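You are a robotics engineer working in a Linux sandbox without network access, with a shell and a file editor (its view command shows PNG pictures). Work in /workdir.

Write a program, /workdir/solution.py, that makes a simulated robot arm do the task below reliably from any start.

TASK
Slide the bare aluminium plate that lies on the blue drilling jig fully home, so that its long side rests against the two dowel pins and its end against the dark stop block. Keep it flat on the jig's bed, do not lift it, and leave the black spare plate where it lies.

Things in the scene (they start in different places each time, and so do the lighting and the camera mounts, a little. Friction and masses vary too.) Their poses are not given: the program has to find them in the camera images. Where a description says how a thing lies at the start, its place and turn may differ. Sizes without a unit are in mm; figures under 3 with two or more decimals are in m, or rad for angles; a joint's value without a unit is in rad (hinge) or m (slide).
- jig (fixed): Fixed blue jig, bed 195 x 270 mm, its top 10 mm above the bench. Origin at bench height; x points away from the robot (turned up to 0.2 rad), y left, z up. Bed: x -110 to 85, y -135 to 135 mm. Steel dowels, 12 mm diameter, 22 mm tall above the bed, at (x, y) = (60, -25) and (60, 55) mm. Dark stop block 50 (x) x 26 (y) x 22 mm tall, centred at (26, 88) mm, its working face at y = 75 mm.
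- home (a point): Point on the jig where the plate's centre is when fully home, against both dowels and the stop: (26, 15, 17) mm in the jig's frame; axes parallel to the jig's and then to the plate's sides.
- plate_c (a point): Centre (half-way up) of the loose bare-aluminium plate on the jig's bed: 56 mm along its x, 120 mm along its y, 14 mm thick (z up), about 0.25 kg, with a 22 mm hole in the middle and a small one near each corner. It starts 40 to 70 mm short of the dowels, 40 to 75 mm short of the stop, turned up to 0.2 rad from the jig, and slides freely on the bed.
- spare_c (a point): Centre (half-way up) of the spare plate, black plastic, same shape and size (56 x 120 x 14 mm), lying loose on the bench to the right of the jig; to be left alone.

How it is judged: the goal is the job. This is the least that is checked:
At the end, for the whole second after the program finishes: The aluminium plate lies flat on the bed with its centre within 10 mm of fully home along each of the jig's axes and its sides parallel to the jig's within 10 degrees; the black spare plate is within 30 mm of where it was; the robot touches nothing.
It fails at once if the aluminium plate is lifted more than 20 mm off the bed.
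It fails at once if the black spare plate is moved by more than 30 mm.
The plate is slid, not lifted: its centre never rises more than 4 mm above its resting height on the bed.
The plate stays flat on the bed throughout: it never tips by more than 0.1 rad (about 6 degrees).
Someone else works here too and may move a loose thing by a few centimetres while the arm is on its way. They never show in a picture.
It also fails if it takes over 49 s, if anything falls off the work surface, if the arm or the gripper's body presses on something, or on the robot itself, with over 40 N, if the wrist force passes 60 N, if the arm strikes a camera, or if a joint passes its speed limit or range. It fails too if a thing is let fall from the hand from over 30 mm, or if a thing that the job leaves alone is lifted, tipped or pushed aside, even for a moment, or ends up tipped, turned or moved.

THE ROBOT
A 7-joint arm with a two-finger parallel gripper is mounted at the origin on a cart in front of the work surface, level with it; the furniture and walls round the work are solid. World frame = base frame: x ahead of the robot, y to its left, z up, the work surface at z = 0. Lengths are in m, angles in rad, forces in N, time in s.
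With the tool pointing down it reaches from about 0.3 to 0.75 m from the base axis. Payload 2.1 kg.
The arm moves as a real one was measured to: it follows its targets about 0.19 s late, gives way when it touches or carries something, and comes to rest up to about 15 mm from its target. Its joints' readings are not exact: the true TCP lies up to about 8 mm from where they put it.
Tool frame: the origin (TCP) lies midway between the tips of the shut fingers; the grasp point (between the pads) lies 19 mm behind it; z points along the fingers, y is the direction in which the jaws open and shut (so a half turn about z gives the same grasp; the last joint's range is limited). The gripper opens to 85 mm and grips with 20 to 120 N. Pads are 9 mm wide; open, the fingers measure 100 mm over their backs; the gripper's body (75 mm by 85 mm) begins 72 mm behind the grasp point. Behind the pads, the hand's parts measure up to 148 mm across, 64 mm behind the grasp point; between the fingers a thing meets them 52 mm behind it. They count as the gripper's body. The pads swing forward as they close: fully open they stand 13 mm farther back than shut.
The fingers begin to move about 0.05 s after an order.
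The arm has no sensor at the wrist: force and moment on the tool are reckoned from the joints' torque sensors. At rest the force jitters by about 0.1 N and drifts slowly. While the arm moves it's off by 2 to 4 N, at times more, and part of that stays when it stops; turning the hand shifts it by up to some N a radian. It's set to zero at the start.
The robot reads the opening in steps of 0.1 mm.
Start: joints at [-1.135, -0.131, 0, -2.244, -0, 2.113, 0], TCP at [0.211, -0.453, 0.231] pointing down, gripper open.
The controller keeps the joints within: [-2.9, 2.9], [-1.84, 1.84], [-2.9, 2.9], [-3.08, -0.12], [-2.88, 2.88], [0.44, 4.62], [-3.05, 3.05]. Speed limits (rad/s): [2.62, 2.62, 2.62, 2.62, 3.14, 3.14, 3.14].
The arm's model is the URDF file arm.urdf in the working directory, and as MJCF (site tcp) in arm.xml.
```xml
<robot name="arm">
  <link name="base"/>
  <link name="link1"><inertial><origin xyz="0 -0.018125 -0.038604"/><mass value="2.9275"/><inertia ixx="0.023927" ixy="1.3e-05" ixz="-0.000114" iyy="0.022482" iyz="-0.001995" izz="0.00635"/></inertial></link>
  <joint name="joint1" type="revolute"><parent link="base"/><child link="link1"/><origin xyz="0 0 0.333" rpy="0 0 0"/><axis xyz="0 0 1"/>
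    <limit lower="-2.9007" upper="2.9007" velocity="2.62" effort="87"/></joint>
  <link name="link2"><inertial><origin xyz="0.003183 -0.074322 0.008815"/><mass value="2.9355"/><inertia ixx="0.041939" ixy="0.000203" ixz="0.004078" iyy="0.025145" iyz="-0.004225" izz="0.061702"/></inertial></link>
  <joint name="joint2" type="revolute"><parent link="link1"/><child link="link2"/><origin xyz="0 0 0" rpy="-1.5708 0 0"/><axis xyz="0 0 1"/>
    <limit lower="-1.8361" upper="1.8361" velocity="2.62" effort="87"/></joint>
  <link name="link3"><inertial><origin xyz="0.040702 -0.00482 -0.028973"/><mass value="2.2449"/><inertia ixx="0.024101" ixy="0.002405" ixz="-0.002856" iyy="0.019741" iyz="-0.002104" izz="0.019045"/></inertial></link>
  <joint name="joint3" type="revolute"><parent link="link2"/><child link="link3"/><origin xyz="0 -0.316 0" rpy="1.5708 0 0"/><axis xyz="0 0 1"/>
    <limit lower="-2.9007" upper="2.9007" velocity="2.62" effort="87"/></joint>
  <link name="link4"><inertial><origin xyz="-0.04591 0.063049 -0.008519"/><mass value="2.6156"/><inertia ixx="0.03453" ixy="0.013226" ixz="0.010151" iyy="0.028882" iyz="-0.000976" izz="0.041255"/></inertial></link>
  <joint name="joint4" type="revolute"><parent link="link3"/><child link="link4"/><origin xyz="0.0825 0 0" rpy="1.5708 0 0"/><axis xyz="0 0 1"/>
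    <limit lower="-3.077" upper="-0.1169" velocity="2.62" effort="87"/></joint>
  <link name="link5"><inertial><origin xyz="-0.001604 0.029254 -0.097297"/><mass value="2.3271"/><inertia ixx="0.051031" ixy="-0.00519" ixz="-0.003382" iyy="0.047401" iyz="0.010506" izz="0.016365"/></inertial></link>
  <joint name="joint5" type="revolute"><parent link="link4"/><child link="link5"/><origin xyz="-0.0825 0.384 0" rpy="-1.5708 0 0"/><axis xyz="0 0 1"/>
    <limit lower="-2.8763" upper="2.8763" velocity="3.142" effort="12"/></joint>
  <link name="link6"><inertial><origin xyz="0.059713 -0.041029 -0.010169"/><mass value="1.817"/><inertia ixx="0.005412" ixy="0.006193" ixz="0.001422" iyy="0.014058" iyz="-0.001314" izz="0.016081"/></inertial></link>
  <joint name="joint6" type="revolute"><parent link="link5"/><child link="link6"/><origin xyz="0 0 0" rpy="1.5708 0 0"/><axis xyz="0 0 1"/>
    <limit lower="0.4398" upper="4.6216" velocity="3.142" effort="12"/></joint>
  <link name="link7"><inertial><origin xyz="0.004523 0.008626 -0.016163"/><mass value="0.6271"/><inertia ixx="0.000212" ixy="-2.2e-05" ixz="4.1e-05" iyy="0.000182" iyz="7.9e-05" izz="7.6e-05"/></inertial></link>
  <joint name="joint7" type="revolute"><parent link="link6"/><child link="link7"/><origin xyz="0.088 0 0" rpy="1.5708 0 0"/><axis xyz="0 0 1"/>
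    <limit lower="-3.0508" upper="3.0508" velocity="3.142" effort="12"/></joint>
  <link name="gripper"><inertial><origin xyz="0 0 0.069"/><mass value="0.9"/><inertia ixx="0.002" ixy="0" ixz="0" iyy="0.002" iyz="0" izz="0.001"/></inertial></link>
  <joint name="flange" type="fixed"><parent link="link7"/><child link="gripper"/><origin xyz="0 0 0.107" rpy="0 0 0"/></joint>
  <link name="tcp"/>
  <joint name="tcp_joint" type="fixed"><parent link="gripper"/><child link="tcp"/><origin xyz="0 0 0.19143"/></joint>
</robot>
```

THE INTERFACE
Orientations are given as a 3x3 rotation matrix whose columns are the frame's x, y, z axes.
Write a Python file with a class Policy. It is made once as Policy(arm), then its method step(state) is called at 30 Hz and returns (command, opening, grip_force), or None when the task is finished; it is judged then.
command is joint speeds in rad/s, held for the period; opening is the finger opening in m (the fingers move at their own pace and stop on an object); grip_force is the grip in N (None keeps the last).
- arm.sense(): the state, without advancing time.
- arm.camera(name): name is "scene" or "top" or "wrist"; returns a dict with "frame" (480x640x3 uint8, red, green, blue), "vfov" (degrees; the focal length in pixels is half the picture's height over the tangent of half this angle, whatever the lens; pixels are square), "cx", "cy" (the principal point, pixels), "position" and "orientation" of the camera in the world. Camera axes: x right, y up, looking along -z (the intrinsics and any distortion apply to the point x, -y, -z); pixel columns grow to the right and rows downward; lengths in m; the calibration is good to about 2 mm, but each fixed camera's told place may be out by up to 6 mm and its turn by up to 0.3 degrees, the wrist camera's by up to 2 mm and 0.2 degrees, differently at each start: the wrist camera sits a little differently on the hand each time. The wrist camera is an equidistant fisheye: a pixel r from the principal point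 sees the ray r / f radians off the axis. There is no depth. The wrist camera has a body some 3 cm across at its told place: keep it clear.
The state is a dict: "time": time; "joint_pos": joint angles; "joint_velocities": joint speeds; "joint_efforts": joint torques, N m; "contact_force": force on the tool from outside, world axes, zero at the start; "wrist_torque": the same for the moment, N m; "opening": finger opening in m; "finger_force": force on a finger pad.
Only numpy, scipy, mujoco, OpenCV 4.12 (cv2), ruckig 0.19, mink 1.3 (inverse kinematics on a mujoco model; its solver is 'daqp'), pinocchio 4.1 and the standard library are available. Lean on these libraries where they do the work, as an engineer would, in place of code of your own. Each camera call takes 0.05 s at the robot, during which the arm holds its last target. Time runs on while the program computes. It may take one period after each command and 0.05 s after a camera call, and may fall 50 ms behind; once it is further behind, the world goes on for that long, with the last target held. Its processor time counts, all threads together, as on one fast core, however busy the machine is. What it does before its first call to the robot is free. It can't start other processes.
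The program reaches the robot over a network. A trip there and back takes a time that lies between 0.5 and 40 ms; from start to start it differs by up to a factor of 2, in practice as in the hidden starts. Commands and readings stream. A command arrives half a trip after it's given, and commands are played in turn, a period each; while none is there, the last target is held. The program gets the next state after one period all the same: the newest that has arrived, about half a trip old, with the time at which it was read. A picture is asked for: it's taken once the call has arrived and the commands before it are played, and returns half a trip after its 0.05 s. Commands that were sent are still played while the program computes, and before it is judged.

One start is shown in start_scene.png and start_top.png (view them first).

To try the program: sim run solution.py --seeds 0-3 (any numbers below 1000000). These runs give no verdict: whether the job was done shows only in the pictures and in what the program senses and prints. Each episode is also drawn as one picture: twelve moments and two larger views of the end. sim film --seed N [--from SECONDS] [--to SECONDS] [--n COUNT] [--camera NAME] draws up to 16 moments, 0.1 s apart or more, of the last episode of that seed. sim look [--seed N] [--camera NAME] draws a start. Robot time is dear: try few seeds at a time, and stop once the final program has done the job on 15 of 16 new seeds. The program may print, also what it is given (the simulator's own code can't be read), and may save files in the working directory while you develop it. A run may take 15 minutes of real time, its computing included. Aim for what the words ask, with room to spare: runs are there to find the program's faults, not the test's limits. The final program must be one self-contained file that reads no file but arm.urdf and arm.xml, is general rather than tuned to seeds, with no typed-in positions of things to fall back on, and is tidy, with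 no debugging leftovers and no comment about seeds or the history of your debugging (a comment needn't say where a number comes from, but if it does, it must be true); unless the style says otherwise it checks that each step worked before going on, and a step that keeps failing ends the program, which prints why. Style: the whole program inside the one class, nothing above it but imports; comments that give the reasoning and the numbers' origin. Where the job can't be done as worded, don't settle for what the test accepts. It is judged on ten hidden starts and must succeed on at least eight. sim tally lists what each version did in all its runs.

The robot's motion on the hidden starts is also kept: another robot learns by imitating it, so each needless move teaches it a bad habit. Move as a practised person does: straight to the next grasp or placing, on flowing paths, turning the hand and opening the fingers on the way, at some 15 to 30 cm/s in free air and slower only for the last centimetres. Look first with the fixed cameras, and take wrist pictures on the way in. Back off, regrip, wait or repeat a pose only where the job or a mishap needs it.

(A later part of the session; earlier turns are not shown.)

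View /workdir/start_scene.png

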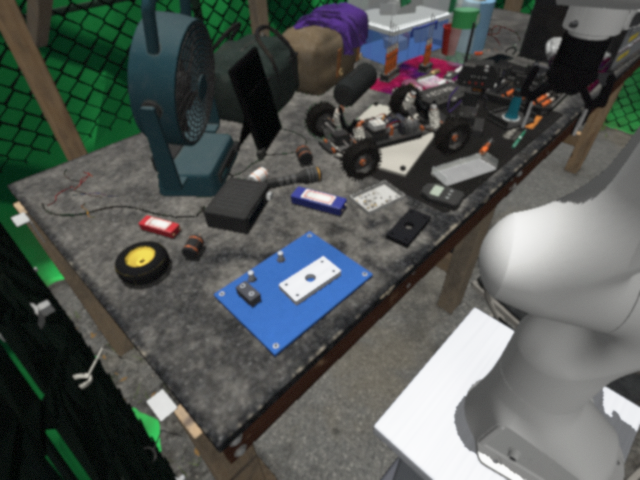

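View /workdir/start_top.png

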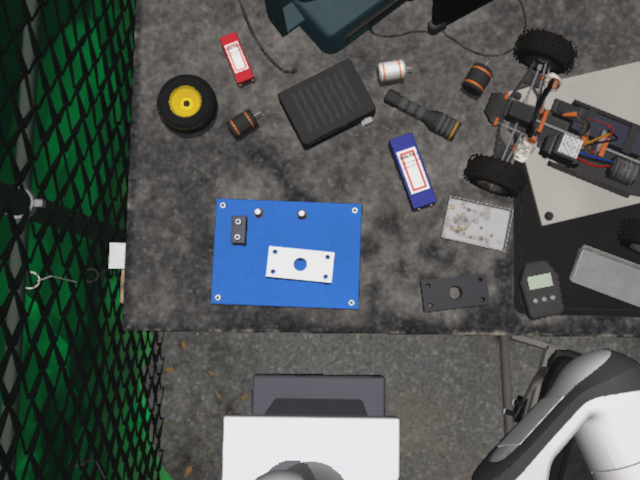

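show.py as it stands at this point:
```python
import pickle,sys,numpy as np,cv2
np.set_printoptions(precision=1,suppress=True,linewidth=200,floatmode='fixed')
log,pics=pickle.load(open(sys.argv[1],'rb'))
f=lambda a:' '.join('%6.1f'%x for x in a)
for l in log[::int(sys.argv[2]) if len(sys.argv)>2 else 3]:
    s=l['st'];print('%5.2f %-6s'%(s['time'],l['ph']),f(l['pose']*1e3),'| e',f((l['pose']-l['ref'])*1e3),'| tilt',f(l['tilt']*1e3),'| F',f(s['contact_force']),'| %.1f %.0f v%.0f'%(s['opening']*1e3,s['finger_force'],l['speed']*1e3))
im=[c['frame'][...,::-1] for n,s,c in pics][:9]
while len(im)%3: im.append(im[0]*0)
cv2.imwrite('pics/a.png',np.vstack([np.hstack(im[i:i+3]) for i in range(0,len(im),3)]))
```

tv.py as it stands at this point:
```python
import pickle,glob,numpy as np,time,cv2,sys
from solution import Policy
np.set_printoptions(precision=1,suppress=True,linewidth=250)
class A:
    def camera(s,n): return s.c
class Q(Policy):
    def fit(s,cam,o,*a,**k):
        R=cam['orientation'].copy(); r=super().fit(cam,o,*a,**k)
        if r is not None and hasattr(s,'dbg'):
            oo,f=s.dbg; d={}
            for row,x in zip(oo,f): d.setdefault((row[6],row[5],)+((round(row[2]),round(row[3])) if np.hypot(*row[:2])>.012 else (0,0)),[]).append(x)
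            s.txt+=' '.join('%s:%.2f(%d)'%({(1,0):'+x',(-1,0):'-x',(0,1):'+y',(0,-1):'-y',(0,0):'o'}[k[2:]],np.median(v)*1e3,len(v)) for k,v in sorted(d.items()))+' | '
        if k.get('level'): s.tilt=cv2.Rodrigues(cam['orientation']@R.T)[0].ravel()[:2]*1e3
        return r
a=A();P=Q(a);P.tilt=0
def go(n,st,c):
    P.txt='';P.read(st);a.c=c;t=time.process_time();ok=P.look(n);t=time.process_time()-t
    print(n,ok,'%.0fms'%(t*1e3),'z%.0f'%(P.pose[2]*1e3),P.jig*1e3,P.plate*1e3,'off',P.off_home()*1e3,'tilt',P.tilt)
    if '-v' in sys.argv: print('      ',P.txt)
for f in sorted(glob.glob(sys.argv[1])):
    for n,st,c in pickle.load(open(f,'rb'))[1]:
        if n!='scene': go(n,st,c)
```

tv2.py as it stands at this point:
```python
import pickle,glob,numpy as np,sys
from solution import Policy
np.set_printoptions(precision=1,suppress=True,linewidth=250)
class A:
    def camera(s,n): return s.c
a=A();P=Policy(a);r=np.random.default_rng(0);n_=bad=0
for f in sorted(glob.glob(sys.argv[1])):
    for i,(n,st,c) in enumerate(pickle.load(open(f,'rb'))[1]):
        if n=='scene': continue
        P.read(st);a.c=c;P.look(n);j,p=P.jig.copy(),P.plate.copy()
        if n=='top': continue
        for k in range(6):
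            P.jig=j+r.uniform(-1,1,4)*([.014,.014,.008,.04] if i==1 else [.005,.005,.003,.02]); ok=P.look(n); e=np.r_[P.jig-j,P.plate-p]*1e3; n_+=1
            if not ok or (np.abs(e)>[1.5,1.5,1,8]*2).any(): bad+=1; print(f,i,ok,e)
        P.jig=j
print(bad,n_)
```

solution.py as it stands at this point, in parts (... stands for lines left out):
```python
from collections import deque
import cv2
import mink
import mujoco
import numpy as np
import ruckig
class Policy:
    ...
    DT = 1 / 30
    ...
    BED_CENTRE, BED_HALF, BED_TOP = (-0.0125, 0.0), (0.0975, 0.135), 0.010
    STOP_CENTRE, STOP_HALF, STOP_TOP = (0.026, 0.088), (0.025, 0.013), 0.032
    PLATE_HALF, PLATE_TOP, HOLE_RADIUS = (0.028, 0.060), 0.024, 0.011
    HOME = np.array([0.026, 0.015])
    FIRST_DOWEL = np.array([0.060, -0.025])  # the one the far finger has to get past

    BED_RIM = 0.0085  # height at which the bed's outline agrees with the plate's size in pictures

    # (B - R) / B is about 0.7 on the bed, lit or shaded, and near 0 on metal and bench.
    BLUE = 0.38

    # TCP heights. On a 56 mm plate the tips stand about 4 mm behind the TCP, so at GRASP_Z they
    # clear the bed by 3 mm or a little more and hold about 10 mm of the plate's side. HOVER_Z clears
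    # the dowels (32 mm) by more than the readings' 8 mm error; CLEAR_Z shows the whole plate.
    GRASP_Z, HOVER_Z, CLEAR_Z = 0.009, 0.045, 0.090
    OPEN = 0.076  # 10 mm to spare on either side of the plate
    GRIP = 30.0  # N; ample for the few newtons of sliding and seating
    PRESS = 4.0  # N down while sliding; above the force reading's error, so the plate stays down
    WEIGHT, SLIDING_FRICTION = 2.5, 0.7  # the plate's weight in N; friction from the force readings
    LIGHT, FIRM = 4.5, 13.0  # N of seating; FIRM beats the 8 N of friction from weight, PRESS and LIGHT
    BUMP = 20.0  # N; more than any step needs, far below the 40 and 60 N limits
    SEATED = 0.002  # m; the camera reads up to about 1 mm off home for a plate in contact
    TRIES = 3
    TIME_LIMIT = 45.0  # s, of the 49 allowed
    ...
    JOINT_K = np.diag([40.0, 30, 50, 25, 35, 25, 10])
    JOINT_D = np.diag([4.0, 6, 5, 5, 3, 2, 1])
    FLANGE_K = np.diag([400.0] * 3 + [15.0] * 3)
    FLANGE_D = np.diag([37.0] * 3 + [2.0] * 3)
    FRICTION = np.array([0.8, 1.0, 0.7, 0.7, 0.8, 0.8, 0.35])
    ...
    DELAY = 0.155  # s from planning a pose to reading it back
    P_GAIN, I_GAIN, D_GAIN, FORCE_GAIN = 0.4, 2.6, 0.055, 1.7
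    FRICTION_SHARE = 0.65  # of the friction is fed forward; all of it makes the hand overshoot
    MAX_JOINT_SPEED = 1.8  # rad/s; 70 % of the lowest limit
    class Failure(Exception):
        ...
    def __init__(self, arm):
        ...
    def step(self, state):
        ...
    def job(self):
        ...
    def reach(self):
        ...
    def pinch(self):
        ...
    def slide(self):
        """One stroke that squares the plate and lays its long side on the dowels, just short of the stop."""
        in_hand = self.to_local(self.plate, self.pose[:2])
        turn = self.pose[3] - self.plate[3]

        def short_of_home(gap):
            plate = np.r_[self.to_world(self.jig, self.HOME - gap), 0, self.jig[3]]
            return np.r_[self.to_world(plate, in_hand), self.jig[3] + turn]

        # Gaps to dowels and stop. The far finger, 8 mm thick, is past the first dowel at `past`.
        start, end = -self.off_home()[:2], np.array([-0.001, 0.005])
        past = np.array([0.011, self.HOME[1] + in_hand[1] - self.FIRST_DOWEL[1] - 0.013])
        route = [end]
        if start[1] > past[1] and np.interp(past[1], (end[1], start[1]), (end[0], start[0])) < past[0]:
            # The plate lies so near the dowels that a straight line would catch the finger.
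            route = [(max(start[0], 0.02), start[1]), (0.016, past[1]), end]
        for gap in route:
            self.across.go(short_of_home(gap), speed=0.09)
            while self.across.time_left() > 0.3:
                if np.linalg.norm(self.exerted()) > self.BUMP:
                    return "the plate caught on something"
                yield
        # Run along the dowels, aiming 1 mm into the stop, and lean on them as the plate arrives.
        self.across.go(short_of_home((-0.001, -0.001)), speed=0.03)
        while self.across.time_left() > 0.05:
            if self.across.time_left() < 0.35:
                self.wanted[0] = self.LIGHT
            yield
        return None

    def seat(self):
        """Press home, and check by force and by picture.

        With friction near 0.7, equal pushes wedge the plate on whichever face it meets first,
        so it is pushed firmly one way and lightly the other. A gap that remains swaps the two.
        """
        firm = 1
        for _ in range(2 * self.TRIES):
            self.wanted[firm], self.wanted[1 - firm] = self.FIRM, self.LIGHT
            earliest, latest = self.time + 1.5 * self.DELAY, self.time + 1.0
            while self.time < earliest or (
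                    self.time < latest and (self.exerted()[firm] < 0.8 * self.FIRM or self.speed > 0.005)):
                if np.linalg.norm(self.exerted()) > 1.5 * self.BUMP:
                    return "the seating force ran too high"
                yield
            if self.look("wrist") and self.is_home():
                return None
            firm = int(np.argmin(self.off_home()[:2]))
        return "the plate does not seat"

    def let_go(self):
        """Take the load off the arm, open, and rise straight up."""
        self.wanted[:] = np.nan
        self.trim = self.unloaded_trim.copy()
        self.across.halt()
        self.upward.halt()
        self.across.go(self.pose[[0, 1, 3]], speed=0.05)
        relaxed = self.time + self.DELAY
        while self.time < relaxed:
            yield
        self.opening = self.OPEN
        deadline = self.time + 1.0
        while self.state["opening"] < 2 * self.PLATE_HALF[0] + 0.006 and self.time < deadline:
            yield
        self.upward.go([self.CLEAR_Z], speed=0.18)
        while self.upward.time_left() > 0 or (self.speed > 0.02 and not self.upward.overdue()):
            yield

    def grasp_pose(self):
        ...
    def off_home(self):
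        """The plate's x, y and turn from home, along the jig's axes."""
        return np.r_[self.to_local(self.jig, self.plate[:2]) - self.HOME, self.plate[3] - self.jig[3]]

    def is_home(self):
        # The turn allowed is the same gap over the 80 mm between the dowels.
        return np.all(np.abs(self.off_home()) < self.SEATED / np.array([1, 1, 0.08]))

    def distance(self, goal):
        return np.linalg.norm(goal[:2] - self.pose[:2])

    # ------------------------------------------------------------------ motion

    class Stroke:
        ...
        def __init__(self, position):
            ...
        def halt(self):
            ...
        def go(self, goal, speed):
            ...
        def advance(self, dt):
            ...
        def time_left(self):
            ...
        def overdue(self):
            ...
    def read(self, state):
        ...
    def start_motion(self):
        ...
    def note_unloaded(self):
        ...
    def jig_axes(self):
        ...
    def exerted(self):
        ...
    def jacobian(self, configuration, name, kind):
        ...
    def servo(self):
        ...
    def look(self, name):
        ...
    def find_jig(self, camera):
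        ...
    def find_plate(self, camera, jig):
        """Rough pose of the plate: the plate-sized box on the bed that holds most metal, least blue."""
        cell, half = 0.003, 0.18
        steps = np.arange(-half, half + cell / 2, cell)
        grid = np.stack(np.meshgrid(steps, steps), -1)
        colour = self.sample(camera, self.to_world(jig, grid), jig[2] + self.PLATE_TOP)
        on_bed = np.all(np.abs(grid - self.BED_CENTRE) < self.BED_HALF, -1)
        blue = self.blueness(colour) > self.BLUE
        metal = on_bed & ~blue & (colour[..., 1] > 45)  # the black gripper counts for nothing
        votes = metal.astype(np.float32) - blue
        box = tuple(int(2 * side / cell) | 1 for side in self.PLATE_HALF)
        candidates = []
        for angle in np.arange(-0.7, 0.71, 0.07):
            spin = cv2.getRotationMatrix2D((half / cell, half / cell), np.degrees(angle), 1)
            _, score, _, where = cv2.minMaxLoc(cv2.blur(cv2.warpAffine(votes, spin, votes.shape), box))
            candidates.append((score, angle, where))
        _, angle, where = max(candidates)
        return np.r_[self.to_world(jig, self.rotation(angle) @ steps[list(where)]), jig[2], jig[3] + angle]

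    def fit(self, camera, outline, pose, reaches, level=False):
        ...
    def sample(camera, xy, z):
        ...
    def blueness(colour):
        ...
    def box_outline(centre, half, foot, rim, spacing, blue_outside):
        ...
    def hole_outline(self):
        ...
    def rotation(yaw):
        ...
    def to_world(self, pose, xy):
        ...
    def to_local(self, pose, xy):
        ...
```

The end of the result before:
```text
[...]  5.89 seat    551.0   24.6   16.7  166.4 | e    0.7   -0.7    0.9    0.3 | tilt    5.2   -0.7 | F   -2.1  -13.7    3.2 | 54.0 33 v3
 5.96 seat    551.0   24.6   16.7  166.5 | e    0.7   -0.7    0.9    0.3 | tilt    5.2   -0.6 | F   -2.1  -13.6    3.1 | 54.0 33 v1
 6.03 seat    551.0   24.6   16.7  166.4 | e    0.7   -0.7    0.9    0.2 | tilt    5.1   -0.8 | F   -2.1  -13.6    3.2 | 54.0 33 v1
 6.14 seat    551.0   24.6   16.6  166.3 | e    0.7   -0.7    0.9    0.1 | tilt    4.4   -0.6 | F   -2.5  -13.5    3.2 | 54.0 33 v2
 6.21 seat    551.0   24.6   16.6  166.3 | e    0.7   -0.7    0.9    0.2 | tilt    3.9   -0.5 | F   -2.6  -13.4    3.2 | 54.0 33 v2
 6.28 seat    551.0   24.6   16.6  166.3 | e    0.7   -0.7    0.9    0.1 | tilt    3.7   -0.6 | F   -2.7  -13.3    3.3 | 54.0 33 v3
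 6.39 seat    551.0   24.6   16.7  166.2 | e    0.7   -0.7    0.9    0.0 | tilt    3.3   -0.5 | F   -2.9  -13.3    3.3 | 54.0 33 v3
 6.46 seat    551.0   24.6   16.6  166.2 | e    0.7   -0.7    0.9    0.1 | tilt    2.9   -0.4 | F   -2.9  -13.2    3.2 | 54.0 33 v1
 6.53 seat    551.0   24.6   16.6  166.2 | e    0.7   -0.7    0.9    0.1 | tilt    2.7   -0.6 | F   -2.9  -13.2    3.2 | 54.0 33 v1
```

```bash
cd /workdir; python show.py data/r1799219870405.pkl >/dev/null; python tv.py data/r1799219870405.pkl | cut -c1-150
```

View /workdir/pics/a.png

```text
top True 69ms z232 [521.5  13.9   0.  147.9] [503.4 -29.8   0.  231.8] off [-50.4 -55.6  83.9] tilt 0
wrist True 16ms z117 [523.4   4.7   4.3 166.4] [505.6 -39.5   4.3 254.7] off [-50.9 -55.6  88.3] tilt [10.9  7.7]
wrist True 17ms z58 [524.6   5.2   4.8 168. ] [506.8 -39.1   4.8 253.2] off [-51.  -55.6  85.2] tilt [10.4  7.7]
wrist True 17ms z16 [524.6   5.5   4.8 168. ] [505.8 -38.8   4.8 253.3] off [-51.9 -55.5  85.3] tilt [8.4 9.1]
wrist False 17ms z17 [524.6   5.5   4.8 168. ] [505.8 -38.8   4.8 253.3] off [-51.9 -55.5  85.3] tilt [7.7 6.2]
wrist False 25ms z17 [524.6   5.5   4.8 168. ] [505.8 -38.8   4.8 253.3] off [-51.9 -55.5  85.3] tilt [7.6 6.1]
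wrist False 17ms z17 [524.6   5.5   4.8 168. ] [505.8 -38.8   4.8 253.3] off [-51.9 -55.5  85.3] tilt [7.7 5.9]
wrist False 17ms z17 [524.6   5.5   4.8 168. ] [505.8 -38.8   4.8 253.3] off [-51.9 -55.5  85.3] tilt [7.3 5.7]
wrist False 17ms z17 [524.6   5.5   4.8 168. ] [505.8 -38.8   4.8 253.3] off [-51.9 -55.5  85.3] tilt [7.4 5.8]
wrist False 19ms z17 [524.6   5.5   4.8 168. ] [505.8 -38.8   4.8 253.3] off [-51.9 -55.5  85.3] tilt [7.5 5.8]
wrist True 18ms z87 [526.7   4.5   4.2 167.3] [549.6  22.9   4.2 163.3] off [-0.4 -0.7 -4. ] tilt [8.2 3.7]
```

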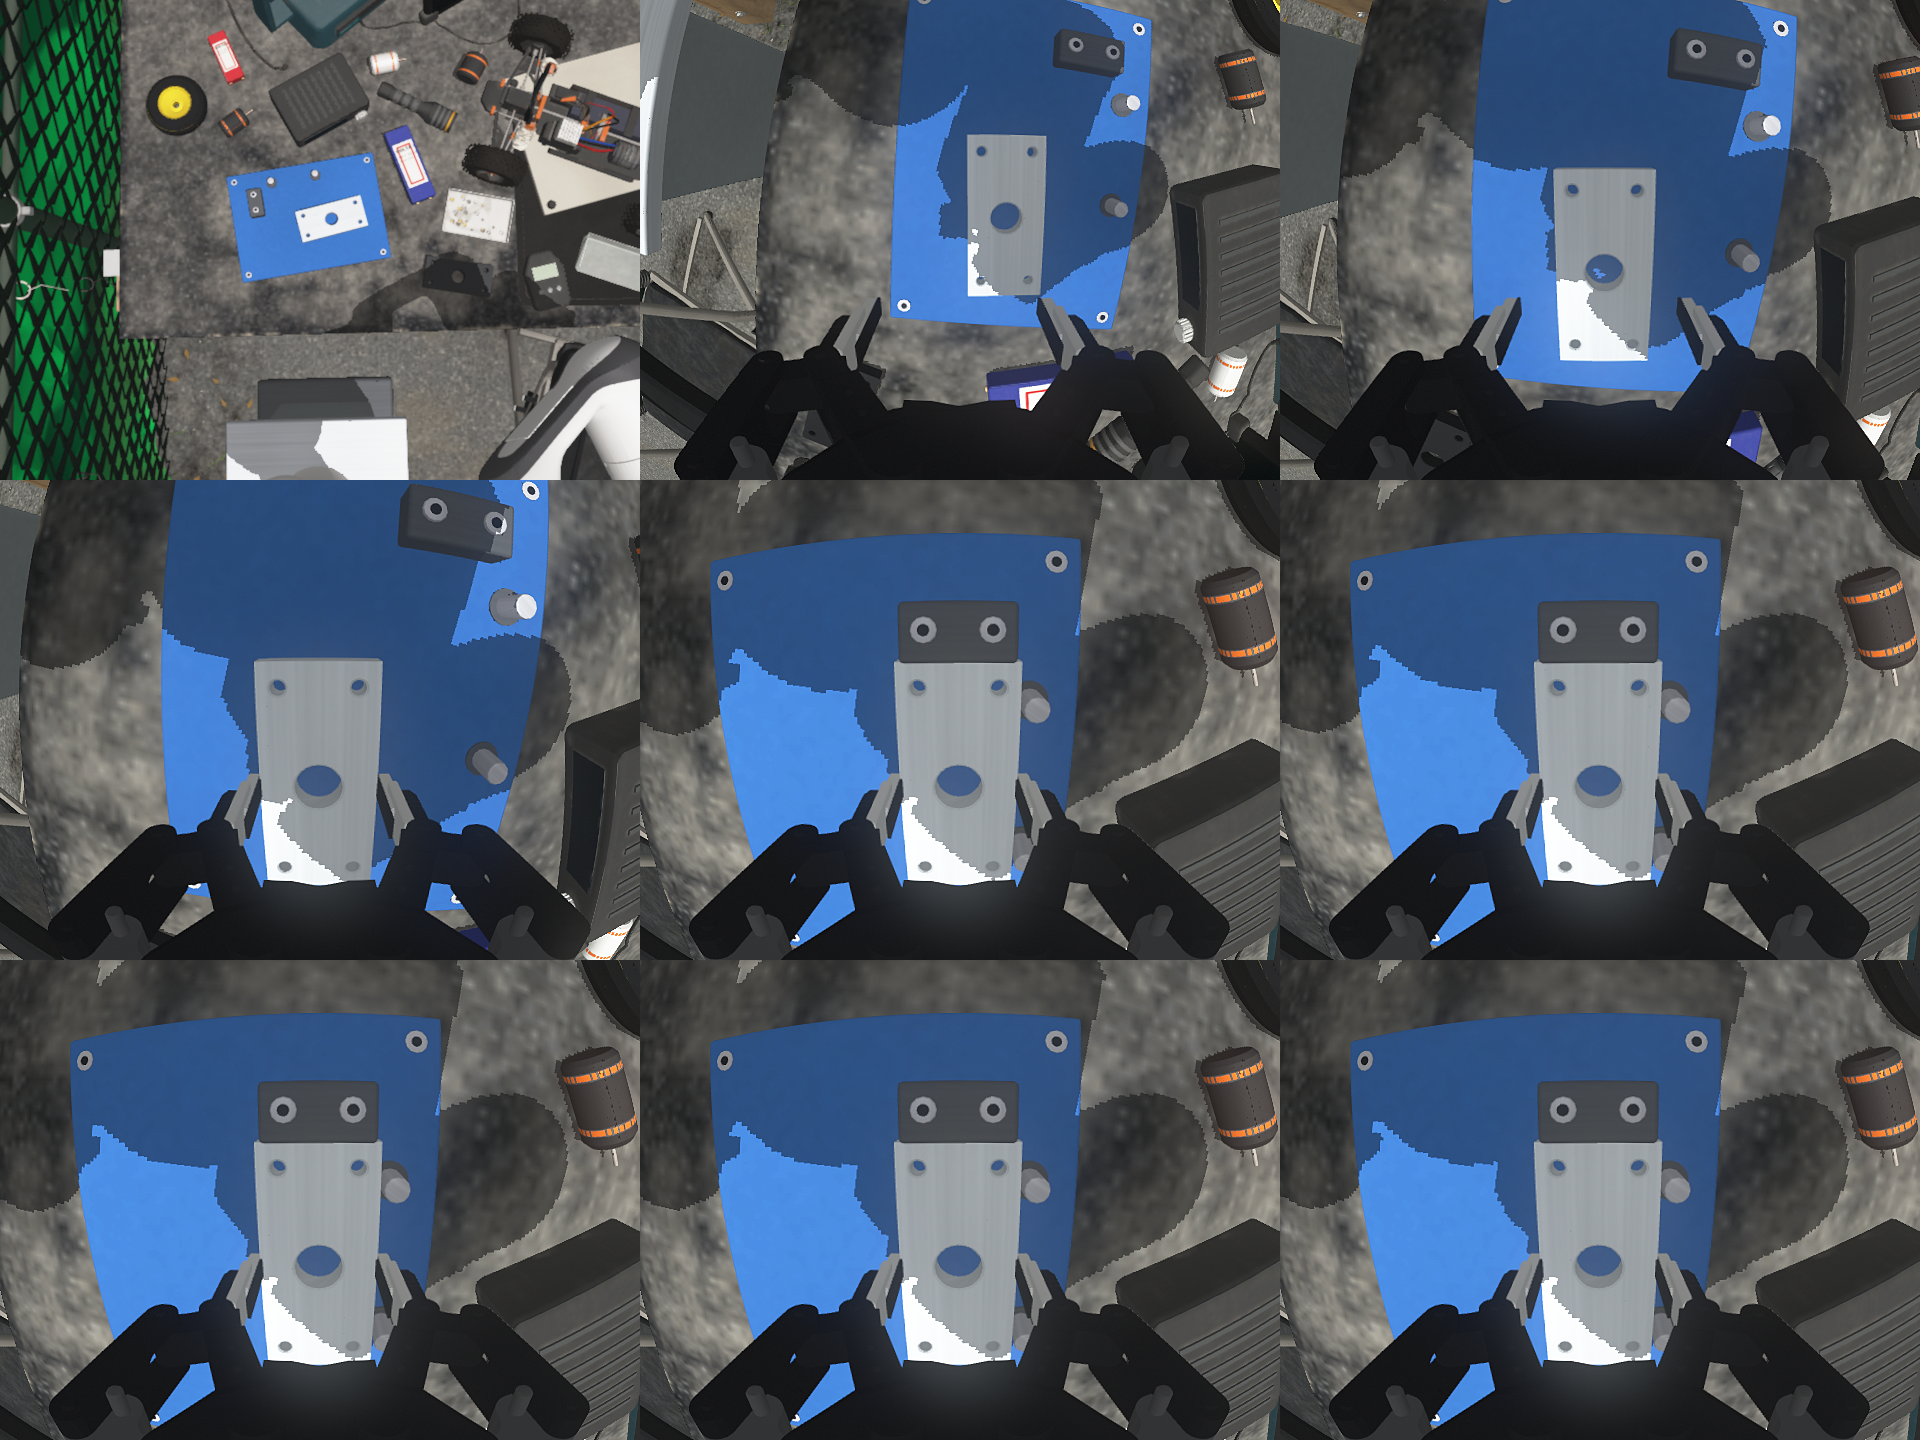

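```bash
cd /workdir; python - <<'E'
s=open('solution.py').read()
def rep(a,b):
    global s
    assert s.count(a)==1,a
    s=s.replace(a,b)
def between(a,b,new):
    global s
    i=s.index(a); j=s.index(b,i); s=s[:i]+new+s[j:]
between('        """Rough pose of the plate','        cell, half','''        """Rough pose of the plate: the plate-sized box on the bed with most metal and a blue middle."""
''')
between("        votes = metal","        _, angle, where = max",'''        on_stop = np.all(np.abs(grid - self.STOP_CENTRE) < self.STOP_HALF, -1)
        votes = np.where(blue | on_stop, -1, metal).astype(np.float32)
        box = tuple(int(2 * side / cell) | 1 for side in self.PLATE_HALF)
        # The bed seen through the hole settles the lengthwise place when the ends are hidden.
        hole = 0.15 * cv2.blur(blue.astype(np.float32), (5, 5))
        candidates = []
        for angle in np.arange(-0.7, 0.71, 0.07):
            spin = cv2.getRotationMatrix2D((half / cell, half / cell), np.degrees(angle), 1)
            scores = cv2.blur(cv2.warpAffine(votes, spin, votes.shape), box) + cv2.warpAffine(hole, spin, hole.shape)
            _, score, _, where = cv2.minMaxLoc(scores)
            candidates.append((score, angle, where))
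''')
rep("is about 0.7 on the bed, lit or shaded, and near 0 on metal and bench.\n    BLUE = 0.38","is 0.5 to 0.7 on the bed, lit or shaded, and below 0.2 on metal and bench.\n    BLUE = 0.36")
between('        With friction near 0.7','    def let_go','''        With friction near 0.7, equal pushes wedge the plate on whichever face it meets first. So it
        is pushed firmly on the dowels and lightly on the stop, and then the other way round.
        """
        for _ in range(self.TRIES):
            for firm in (0, 1):
                self.wanted[firm], self.wanted[1 - firm] = self.FIRM, self.LIGHT
                earliest, latest = self.time + 1.5 * self.DELAY, self.time + 1.0
                while self.time < earliest or (
                        self.time < latest and (self.exerted()[firm] < 0.8 * self.FIRM or self.speed > 0.005)):
                    if np.linalg.norm(self.exerted()) > 1.5 * self.BUMP:
                        return "the seating force ran too high"
                    yield
            if not self.look("wrist"):
                return "the seated plate cannot be seen"
            if self.is_home():
                return None
        return "the plate does not seat"

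''')
between("    SEATED = ","    TRIES =","""    # Largest x, y and turn off home. For a plate in contact the camera reads up to 0.5 and 1.1 mm.
    SEATED = np.array([0.001, 0.002, 0.015])
""")
between("        # The turn allowed","    def distance","""        return np.all(np.abs(self.off_home()) < self.SEATED)

""")
rep("np.array([-0.001, 0.005])","np.array([-0.002, 0.005])")
rep("short_of_home((-0.001, -0.001))","short_of_home((end[0], -0.001))")
rep("        start, end = -self","        # Aiming 2 mm into the dowels makes up for the give in the arm.\n        start, end = -self")
open('solution.py','w').write(s)
E
python tv.py 'data/r*' | grep -c True;python tv.py 'data/r*' | grep False; python tv2.py 'data/r*'
cat > hard.py <<'E'


import os
Logged=Policy
class Policy(Logged):
    """First park the plate somewhere awkward and go back up; then run the job with stale early looks."""
    def job(s):
        s.look('top'); k=int(abs(s.jig[0])*1e4+abs(s.jig[1])*1e4)%4
        gap,turn,stale=[((.012,.045),0,(-.03,0)),((.015,.075),.08,(-.02,.025)),((.085,.015),-.15,(.025,-.02)),((.06,.09),.4,(0,.035))][CASE(s)]
        print('CASE',gap,turn,stale)
        yield from s.reach(); yield from s.pinch()
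        s.across.go(np.r_[s.to_world(s.jig,s.HOME-gap),s.jig[3]+turn],.05)
        while s.across.time_left()>-.5: yield
        yield from s.let_go()
        s.upward.go([.2],.2); s.across.go(np.r_[.25,-.4,.3],.3)
        while s.across.time_left()>-.3: yield
        s.stale=stale; s.n=2
        yield from super().job()
    def look(s,n):
        ok=super().look(n)
        if getattr(s,'n',0)>0: s.n-=1; s.plate[:2]+=s.stale
        return ok
def CASE(s): return int(np.argmin([abs(s.jig[0]-x) for x in (.4678,.4904,.5307,.460)]))
E
cat solution.py tail.py hard.py > dev2.py; sim run dev2.py --seeds 0-3 | cut -c1-200
```

```text
142
0 750
seed 0: ran (18.45 s, 0.12 s of it while the program computed)
  peaks (forces smoothed over 0.04 s; joint_speed as a share of its limit): {'wrist_N': 16.67, 'joint_speed': 0.33}
  printed:
    0.00 top True 47ms tcp [ 211.4 -453.7  232.1  436. ] jig [ 467.8   46.3    0.  -197.2] plate [ 443.3   22.4    0.  -109.4] off [-45.3 -43.3  87.8] [0. 0. 0.]
    CASE (0.012, 0.045) 0 (-0.03, 0)
    2.15 wrist True 37ms tcp [425.  -21.  113.6 -64.9] jig [ 464.4   43.6    4.2 -169.7] plate [440.2  19.3   4.2 -77.9] off [-45.8 -43.1  91.8] [ 3.1  0.1 -1.6]
    2.97 wrist True 45ms tcp [440.8  16.5  59.9 -77.2] jig [ 465.7   44.5    4.5 -167.6] plate [441.6  20.1   4.5 -76.3] off [-45.7 -43.1  91.4] [ 3.8 -1.2 -0.3]
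    3.98 wrist True 51ms tcp [441.5  19.4  15.  -75.4] jig [ 465.9   45.4    4.7 -167.1] plate [440.2  21.2   4.7 -74.9] off [-47.3 -43.1  92.1] [-1.1 -1.2 14.6]
    9.37 top True 320ms tcp [ 253.3 -397.8  198.8  294.5] jig [ 467.8   46.3    0.  -197.2] plate [ 474.4   16.8    0.  -195.3] off [-13.8 -42.7   1.9] [ 0.5 -0.2 -0.2]
    11.32 wrist True 29ms tcp [ 427.1  -27.3  106.8 -147.3] jig [ 464.6   44.3    4.4 -169.4] plate [ 471.6   15.     4.4 -168.1] off [-14.2 -42.7   1.3] [ 2.9 -1.8 -1.6]
    12.14 wrist True 36ms tcp [ 442.2   12.2   58.8 -167.4] jig [ 465.7   44.8    4.6 -167.8] plate [ 472.6   15.6    4.6 -168.6] off [-14.3 -42.6  -0.9] [ 4.2 -2.1 -0.8]
    12.77 wrist True 29ms tcp [ 466.1    3.1   46.7 -174.9] jig [ 465.3   44.1    4.7 -167.3] plate [ 472.4   15.1    4.7 -166.6] off [-14.2 -42.4   0.7] [ 4.5 -0.9 -0.4]
    13.75 wrist True 31ms tcp [ 469.6   -0.8   15.4 -164.3] jig [ 465.4   45.2    4.8 -166.3] plate [ 471.1   15.8    4.8 -174.6] off [-15.5 -43.   -8.2] [-0.2 -1.2 13.6]
    15.67 wrist True 29ms tcp [ 493.9   38.5   16.3 -157.3] jig [ 467.1   44.3    4.9 -166.7] plate [ 495.    54.5    4.9 -167. ] off [-0.2 -0.3 -0.3] [ -6.8 -15.4   3.8]
    17.05 wrist True 45ms tcp [ 495.3   39.2   87.6 -153.4] jig [ 466.9   43.     4.2 -168.6] plate [ 494.6   53.     4.2 -170.7] off [-0.4 -0.6 -2.1] [ 4.1 -2.6 -0.3]
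    Plate is home: off by -0.4 and -0.6 mm, -0.1 degrees.
    data/r1799220045506.pkl
seed 1: ran (18.92 s, 0.06 s of it while the program computed)
  peaks (forces smoothed over 0.04 s; joint_speed as a share of its limit): {'wrist_N': 15.51, 'joint_speed': 0.28}
  printed:
    0.00 top True 49ms tcp [ 211.4 -453.7  232.1  436. ] jig [490.4  44.9   0.  180.2] plate [464.6  -5.5   0.  143.7] off [-60.5 -60.  -36.5] [0. 0. 0.]
    CASE (0.015, 0.075) 0.08 (-0.02, 0.025)
    2.05 wrist True 44ms tcp [443.3 -48.7 116.  166.8] jig [492.2  35.1   3.8 204.3] plate [467.1 -15.8   3.8 166.1] off [-60.9 -59.8 -38.2] [-0.1  0.7 -0.2]
    2.90 wrist True 43ms tcp [467.9 -18.2  58.7 166.3] jig [494.   35.8   4.5 205.3] plate [468.9 -15.3   4.5 167.5] off [-61.  -59.9 -37.8] [-1.8  0.6 -0.3]
    3.92 wrist True 39ms tcp [471.  -15.9  16.  168.6] jig [493.8  37.6   4.8 206.3] plate [467.3 -14.8   4.8 168.2] off [-62.7 -60.9 -38.1] [-3.5 -0.2 13.2]
    9.50 top True 59ms tcp [ 253.3 -397.8  198.3  299.8] jig [490.4  44.9   0.  180.1] plate [507.3  -8.7   0.  257.3] off [-19.  -70.8  77.2] [0.3 0.1 0.1]
    11.46 wrist True 30ms tcp [468.7 -23.6 105.3 257.8] jig [494.   34.8   4.3 204.6] plate [511.7 -18.1   4.3 280.2] off [-19.3 -70.4  75.7] [0.2 0.4 0.7]
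    12.24 wrist True 29ms tcp [491.3   4.5  59.7 275.1] jig [494.8  35.4   4.6 205.7] plate [512.6 -18.    4.6 282.6] off [-19.5 -70.9  76.9] [-0.2  0.3  0.4]
    12.82 wrist True 31ms tcp [509.9 -15.5  46.6 282.9] jig [493.7  35.1   5.  206.4] plate [511.9 -18.3   5.  283. ] off [-19.1 -70.9  76.7] [-0.4  0.1  0.2]
    13.78 wrist True 29ms tcp [513.4 -17.4  16.3 283.4] jig [493.5  35.8   4.7 206. ] plate [510.3 -18.9   4.7 281.9] off [-20.7 -72.   75.9] [-2.2 -1.   9.1]
    16.12 wrist True 37ms tcp [521.5  57.5  16.9 207.3] jig [496.1  35.9   4.5 206.4] plate [518.3  55.7   4.5 206. ] off [-0.2 -0.2 -0.4] [ -4.3 -14.6   4.3]
    17.51 wrist True 36ms tcp [522.6  58.4  87.4 210.4] jig [496.2  34.8   4.2 204.2] plate [518.4  54.    4.2 202.1] off [-0.3 -0.7 -2.1] [-0.1  0.  -0.4]
    Plate is home: off by -0.3 and -0.7 mm, -0.1 degrees.
    data/r1799220049270.pkl
seed 2: ran (20.12 s, 0.08 s of it while the program computed)
  peaks (forces smoothed over 0.04 s; joint_speed as a share of its limit): {'wrist_N': 17.31, 'joint_speed': 0.38}
  printed:
    0.00 top True 62ms tcp [ 211.4 -453.7  232.1  436. ] jig [ 530.8  181.5    0.  -164.1] plate [ 499.2  151.3    0.  -335.4] off [ -52.2  -49.9 -171.3] [0. 0. 0.]
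    CASE (0.085, 0.015) -0.15 (0.025, -0.02)
    2.65 wrist True 45ms tcp [ 483.4  109.5  101.1 -290. ] jig [ 528.   179.4    4.1 -142.6] plate [ 496.7  148.     4.1 -321. ] off [ -52.5  -50.5 -178.4] [-0.1 -1.2  0.1]
    3.40 wrist True 43ms tcp [ 497.5  144.5   60.  -308.7] jig [ 527.8  178.6    3.8 -140.2] plate [ 496.9  147.9    3.8 -318.7] off [ -52.4  -49.6 -178.4] [ 0.7 -1.7  0.3]
    4.42 wrist True 32ms tcp [ 497.   148.1   14.3 -328.7] jig [ 527.8  179.9    4.5 -139. ] plate [ 495.9  149.3    4.5 -316.8] off [ -53.4  -49.7 -177.7] [-3.3 -0.4 18.9]
    10.57 top True 354ms tcp [ 251.6 -396.3  200.3  295.2] jig [ 530.8  181.5    0.  -164.1] plate [ 471.9  189.3    0.  -304.2] off [ -85.3  -16.9 -140.1] [ 0.1 -1.4 -1.1]
    13.11 wrist True 30ms tcp [ 481.4  124.4   89.4 -264.1] jig [ 527.5  178.8    3.6 -142.1] plate [ 468.4  185.4    3.6 -287.7] off [ -85.4  -16.8 -145.7] [-0.4 -1.8  0.3]
    13.72 wrist True 31ms tcp [ 494.3  160.5   57.9 -279.8] jig [ 528.   178.8    3.6 -139.9] plate [ 469.   185.1    3.6 -283.3] off [ -85.4  -16.9 -143.4] [-0.6 -1.2 -0.8]
    14.34 wrist True 37ms tcp [ 472.8  182.3   43.3 -281.8] jig [ 528.8  179.8    4.9 -139.4] plate [ 469.5  186.7    4.9 -286.4] off [ -85.7  -16.4 -147. ] [-0.9 -0.2 -0.7]
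    15.32 wrist True 25ms tcp [ 469.7  186.4   15.2 -291. ] jig [ 528.9  180.3    5.  -138.2] plate [ 468.5  187.5    5.  -284.1] off [ -86.8  -16.1 -145.9] [-6.1  0.4 17. ]
    17.38 wrist True 35ms tcp [ 558.4  188.6   16.8 -146.4] jig [ 529.1  177.9    4.8 -140. ] plate [ 556.6  188.6    4.8 -140.1] off [-0.2 -0.6 -0. ] [-10.3 -16.2   4. ]
    18.76 wrist True 30ms tcp [ 559.4  189.9   87.2 -140.9] jig [ 528.9  176.5    4.2 -142. ] plate [ 556.4  186.8    4.2 -144.2] off [-0.3 -0.9 -2.3] [-0.8 -1.1 -0.4]
    Plate is home: off by -0.3 and -0.9 mm, -0.1 degrees.
    data/r1799220070260.pkl
seed 3: ran (20.37 s, 0.25 s of it while the program computed)
  peaks (forces smoothed over 0.04 s; joint_speed as a share of its limit): {'wrist_N': 16.48, 'joint_speed': 0.31}
  printed:
    0.00 top True 41ms tcp [ 211.4 -453.7  232.1  436. ] jig [460.   83.7   0.   35.1] plate [ 420.7   37.6    0.  -102. ] off [ -66.9  -59.6 -137.2] [0. 0. 0.]
    CASE (0.06, 0.09) 0.4 (0, 0.035)
    2.22 wrist True 47ms tcp [405.9  -3.8 111.6 -61.5] jig [460.3  88.6   5.2  55.9] plate [421.4  41.    5.2 -80.9] off [ -67.5  -60.3 -136.8] [-0.1  0.6 -1.6]
    3.03 wrist True 47ms tcp [422.5  37.9  59.  -79.7] jig [461.4  88.7   4.5  57.9] plate [422.6  41.7   4.5 -79.4] off [ -67.4  -59.7 -137.3] [ 1.1 -1.6 -1.8]
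    4.05 wrist True 32ms tcp [423.2  41.1  15.1 -77. ] jig [461.7  90.6   5.1  58.6] plate [421.3  43.    5.1 -76.4] off [ -69.1  -60.2 -135. ] [-4.8 -0.4 14.5]
    10.93 top True 637ms tcp [ 252.6 -397.3  198.5  300.8] jig [460.   83.7   0.   35.1] plate [428.7  11.1   0.  431.9] off [-59.9 -86.5 396.8] [-0.3 -0.3 -1. ]
    13.17 wrist True 30ms tcp [413.9   0.3 104.9 417.8] jig [459.4  87.6   4.6  57. ] plate [429.1  14.2   4.6 451.4] off [-60.5 -86.5 394.4] [-0.5  0.3 -1. ]
    13.99 wrist True 36ms tcp [430.4  46.8  58.7 447.3] jig [461.1  87.8   4.9  57.7] plate [430.7  14.7   4.9 454.9] off [-60.6 -86.3 397.2] [-0.1 -0.1 -0.8]
    14.71 wrist True 32ms tcp [430.7  18.6  45.9 450.5] jig [460.3  88.4   5.2  57.6] plate [429.9  14.8   5.2 453.6] off [-60.6 -86.8 396. ] [-1.7  0.1 -2.2]
    15.66 wrist True 38ms tcp [430.   15.2  15.4 455.3] jig [460.1  89.1   5.2  57.3] plate [428.2  14.3   5.2 453.5] off [-62.1 -87.9 396.1] [-2.7 -1.8 14.2]
    17.64 wrist True 30ms tcp [490.4 105.7  16.8  60.7] jig [463.4  88.6   5.1  58.3] plate [488.3 104.9   5.1  58.9] off [-0.1 -0.1  0.6] [ -5.4 -15.1   3. ]
    19.02 wrist True 29ms tcp [490.6 106.4  87.3  64.8] jig [463.1  87.3   4.9  56.9] plate [488.  103.2   4.9  54.8] off [-0.2 -0.5 -2.2] [ 0.6 -1.  -1.4]
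    Plate is home: off by -0.2 and -0.5 mm, -0.1 degrees.
    data/r1799220058288.pkl
seed 0 drawn, picture: /workdir/pics/film_29_0.png
seed 1 drawn, picture: /workdir/pics/film_29_1.png
seed 2 drawn, picture: /workdir/pics/film_29_2.png
seed 3 drawn, picture: /workdir/pics/film_29_3.png
4 run
```

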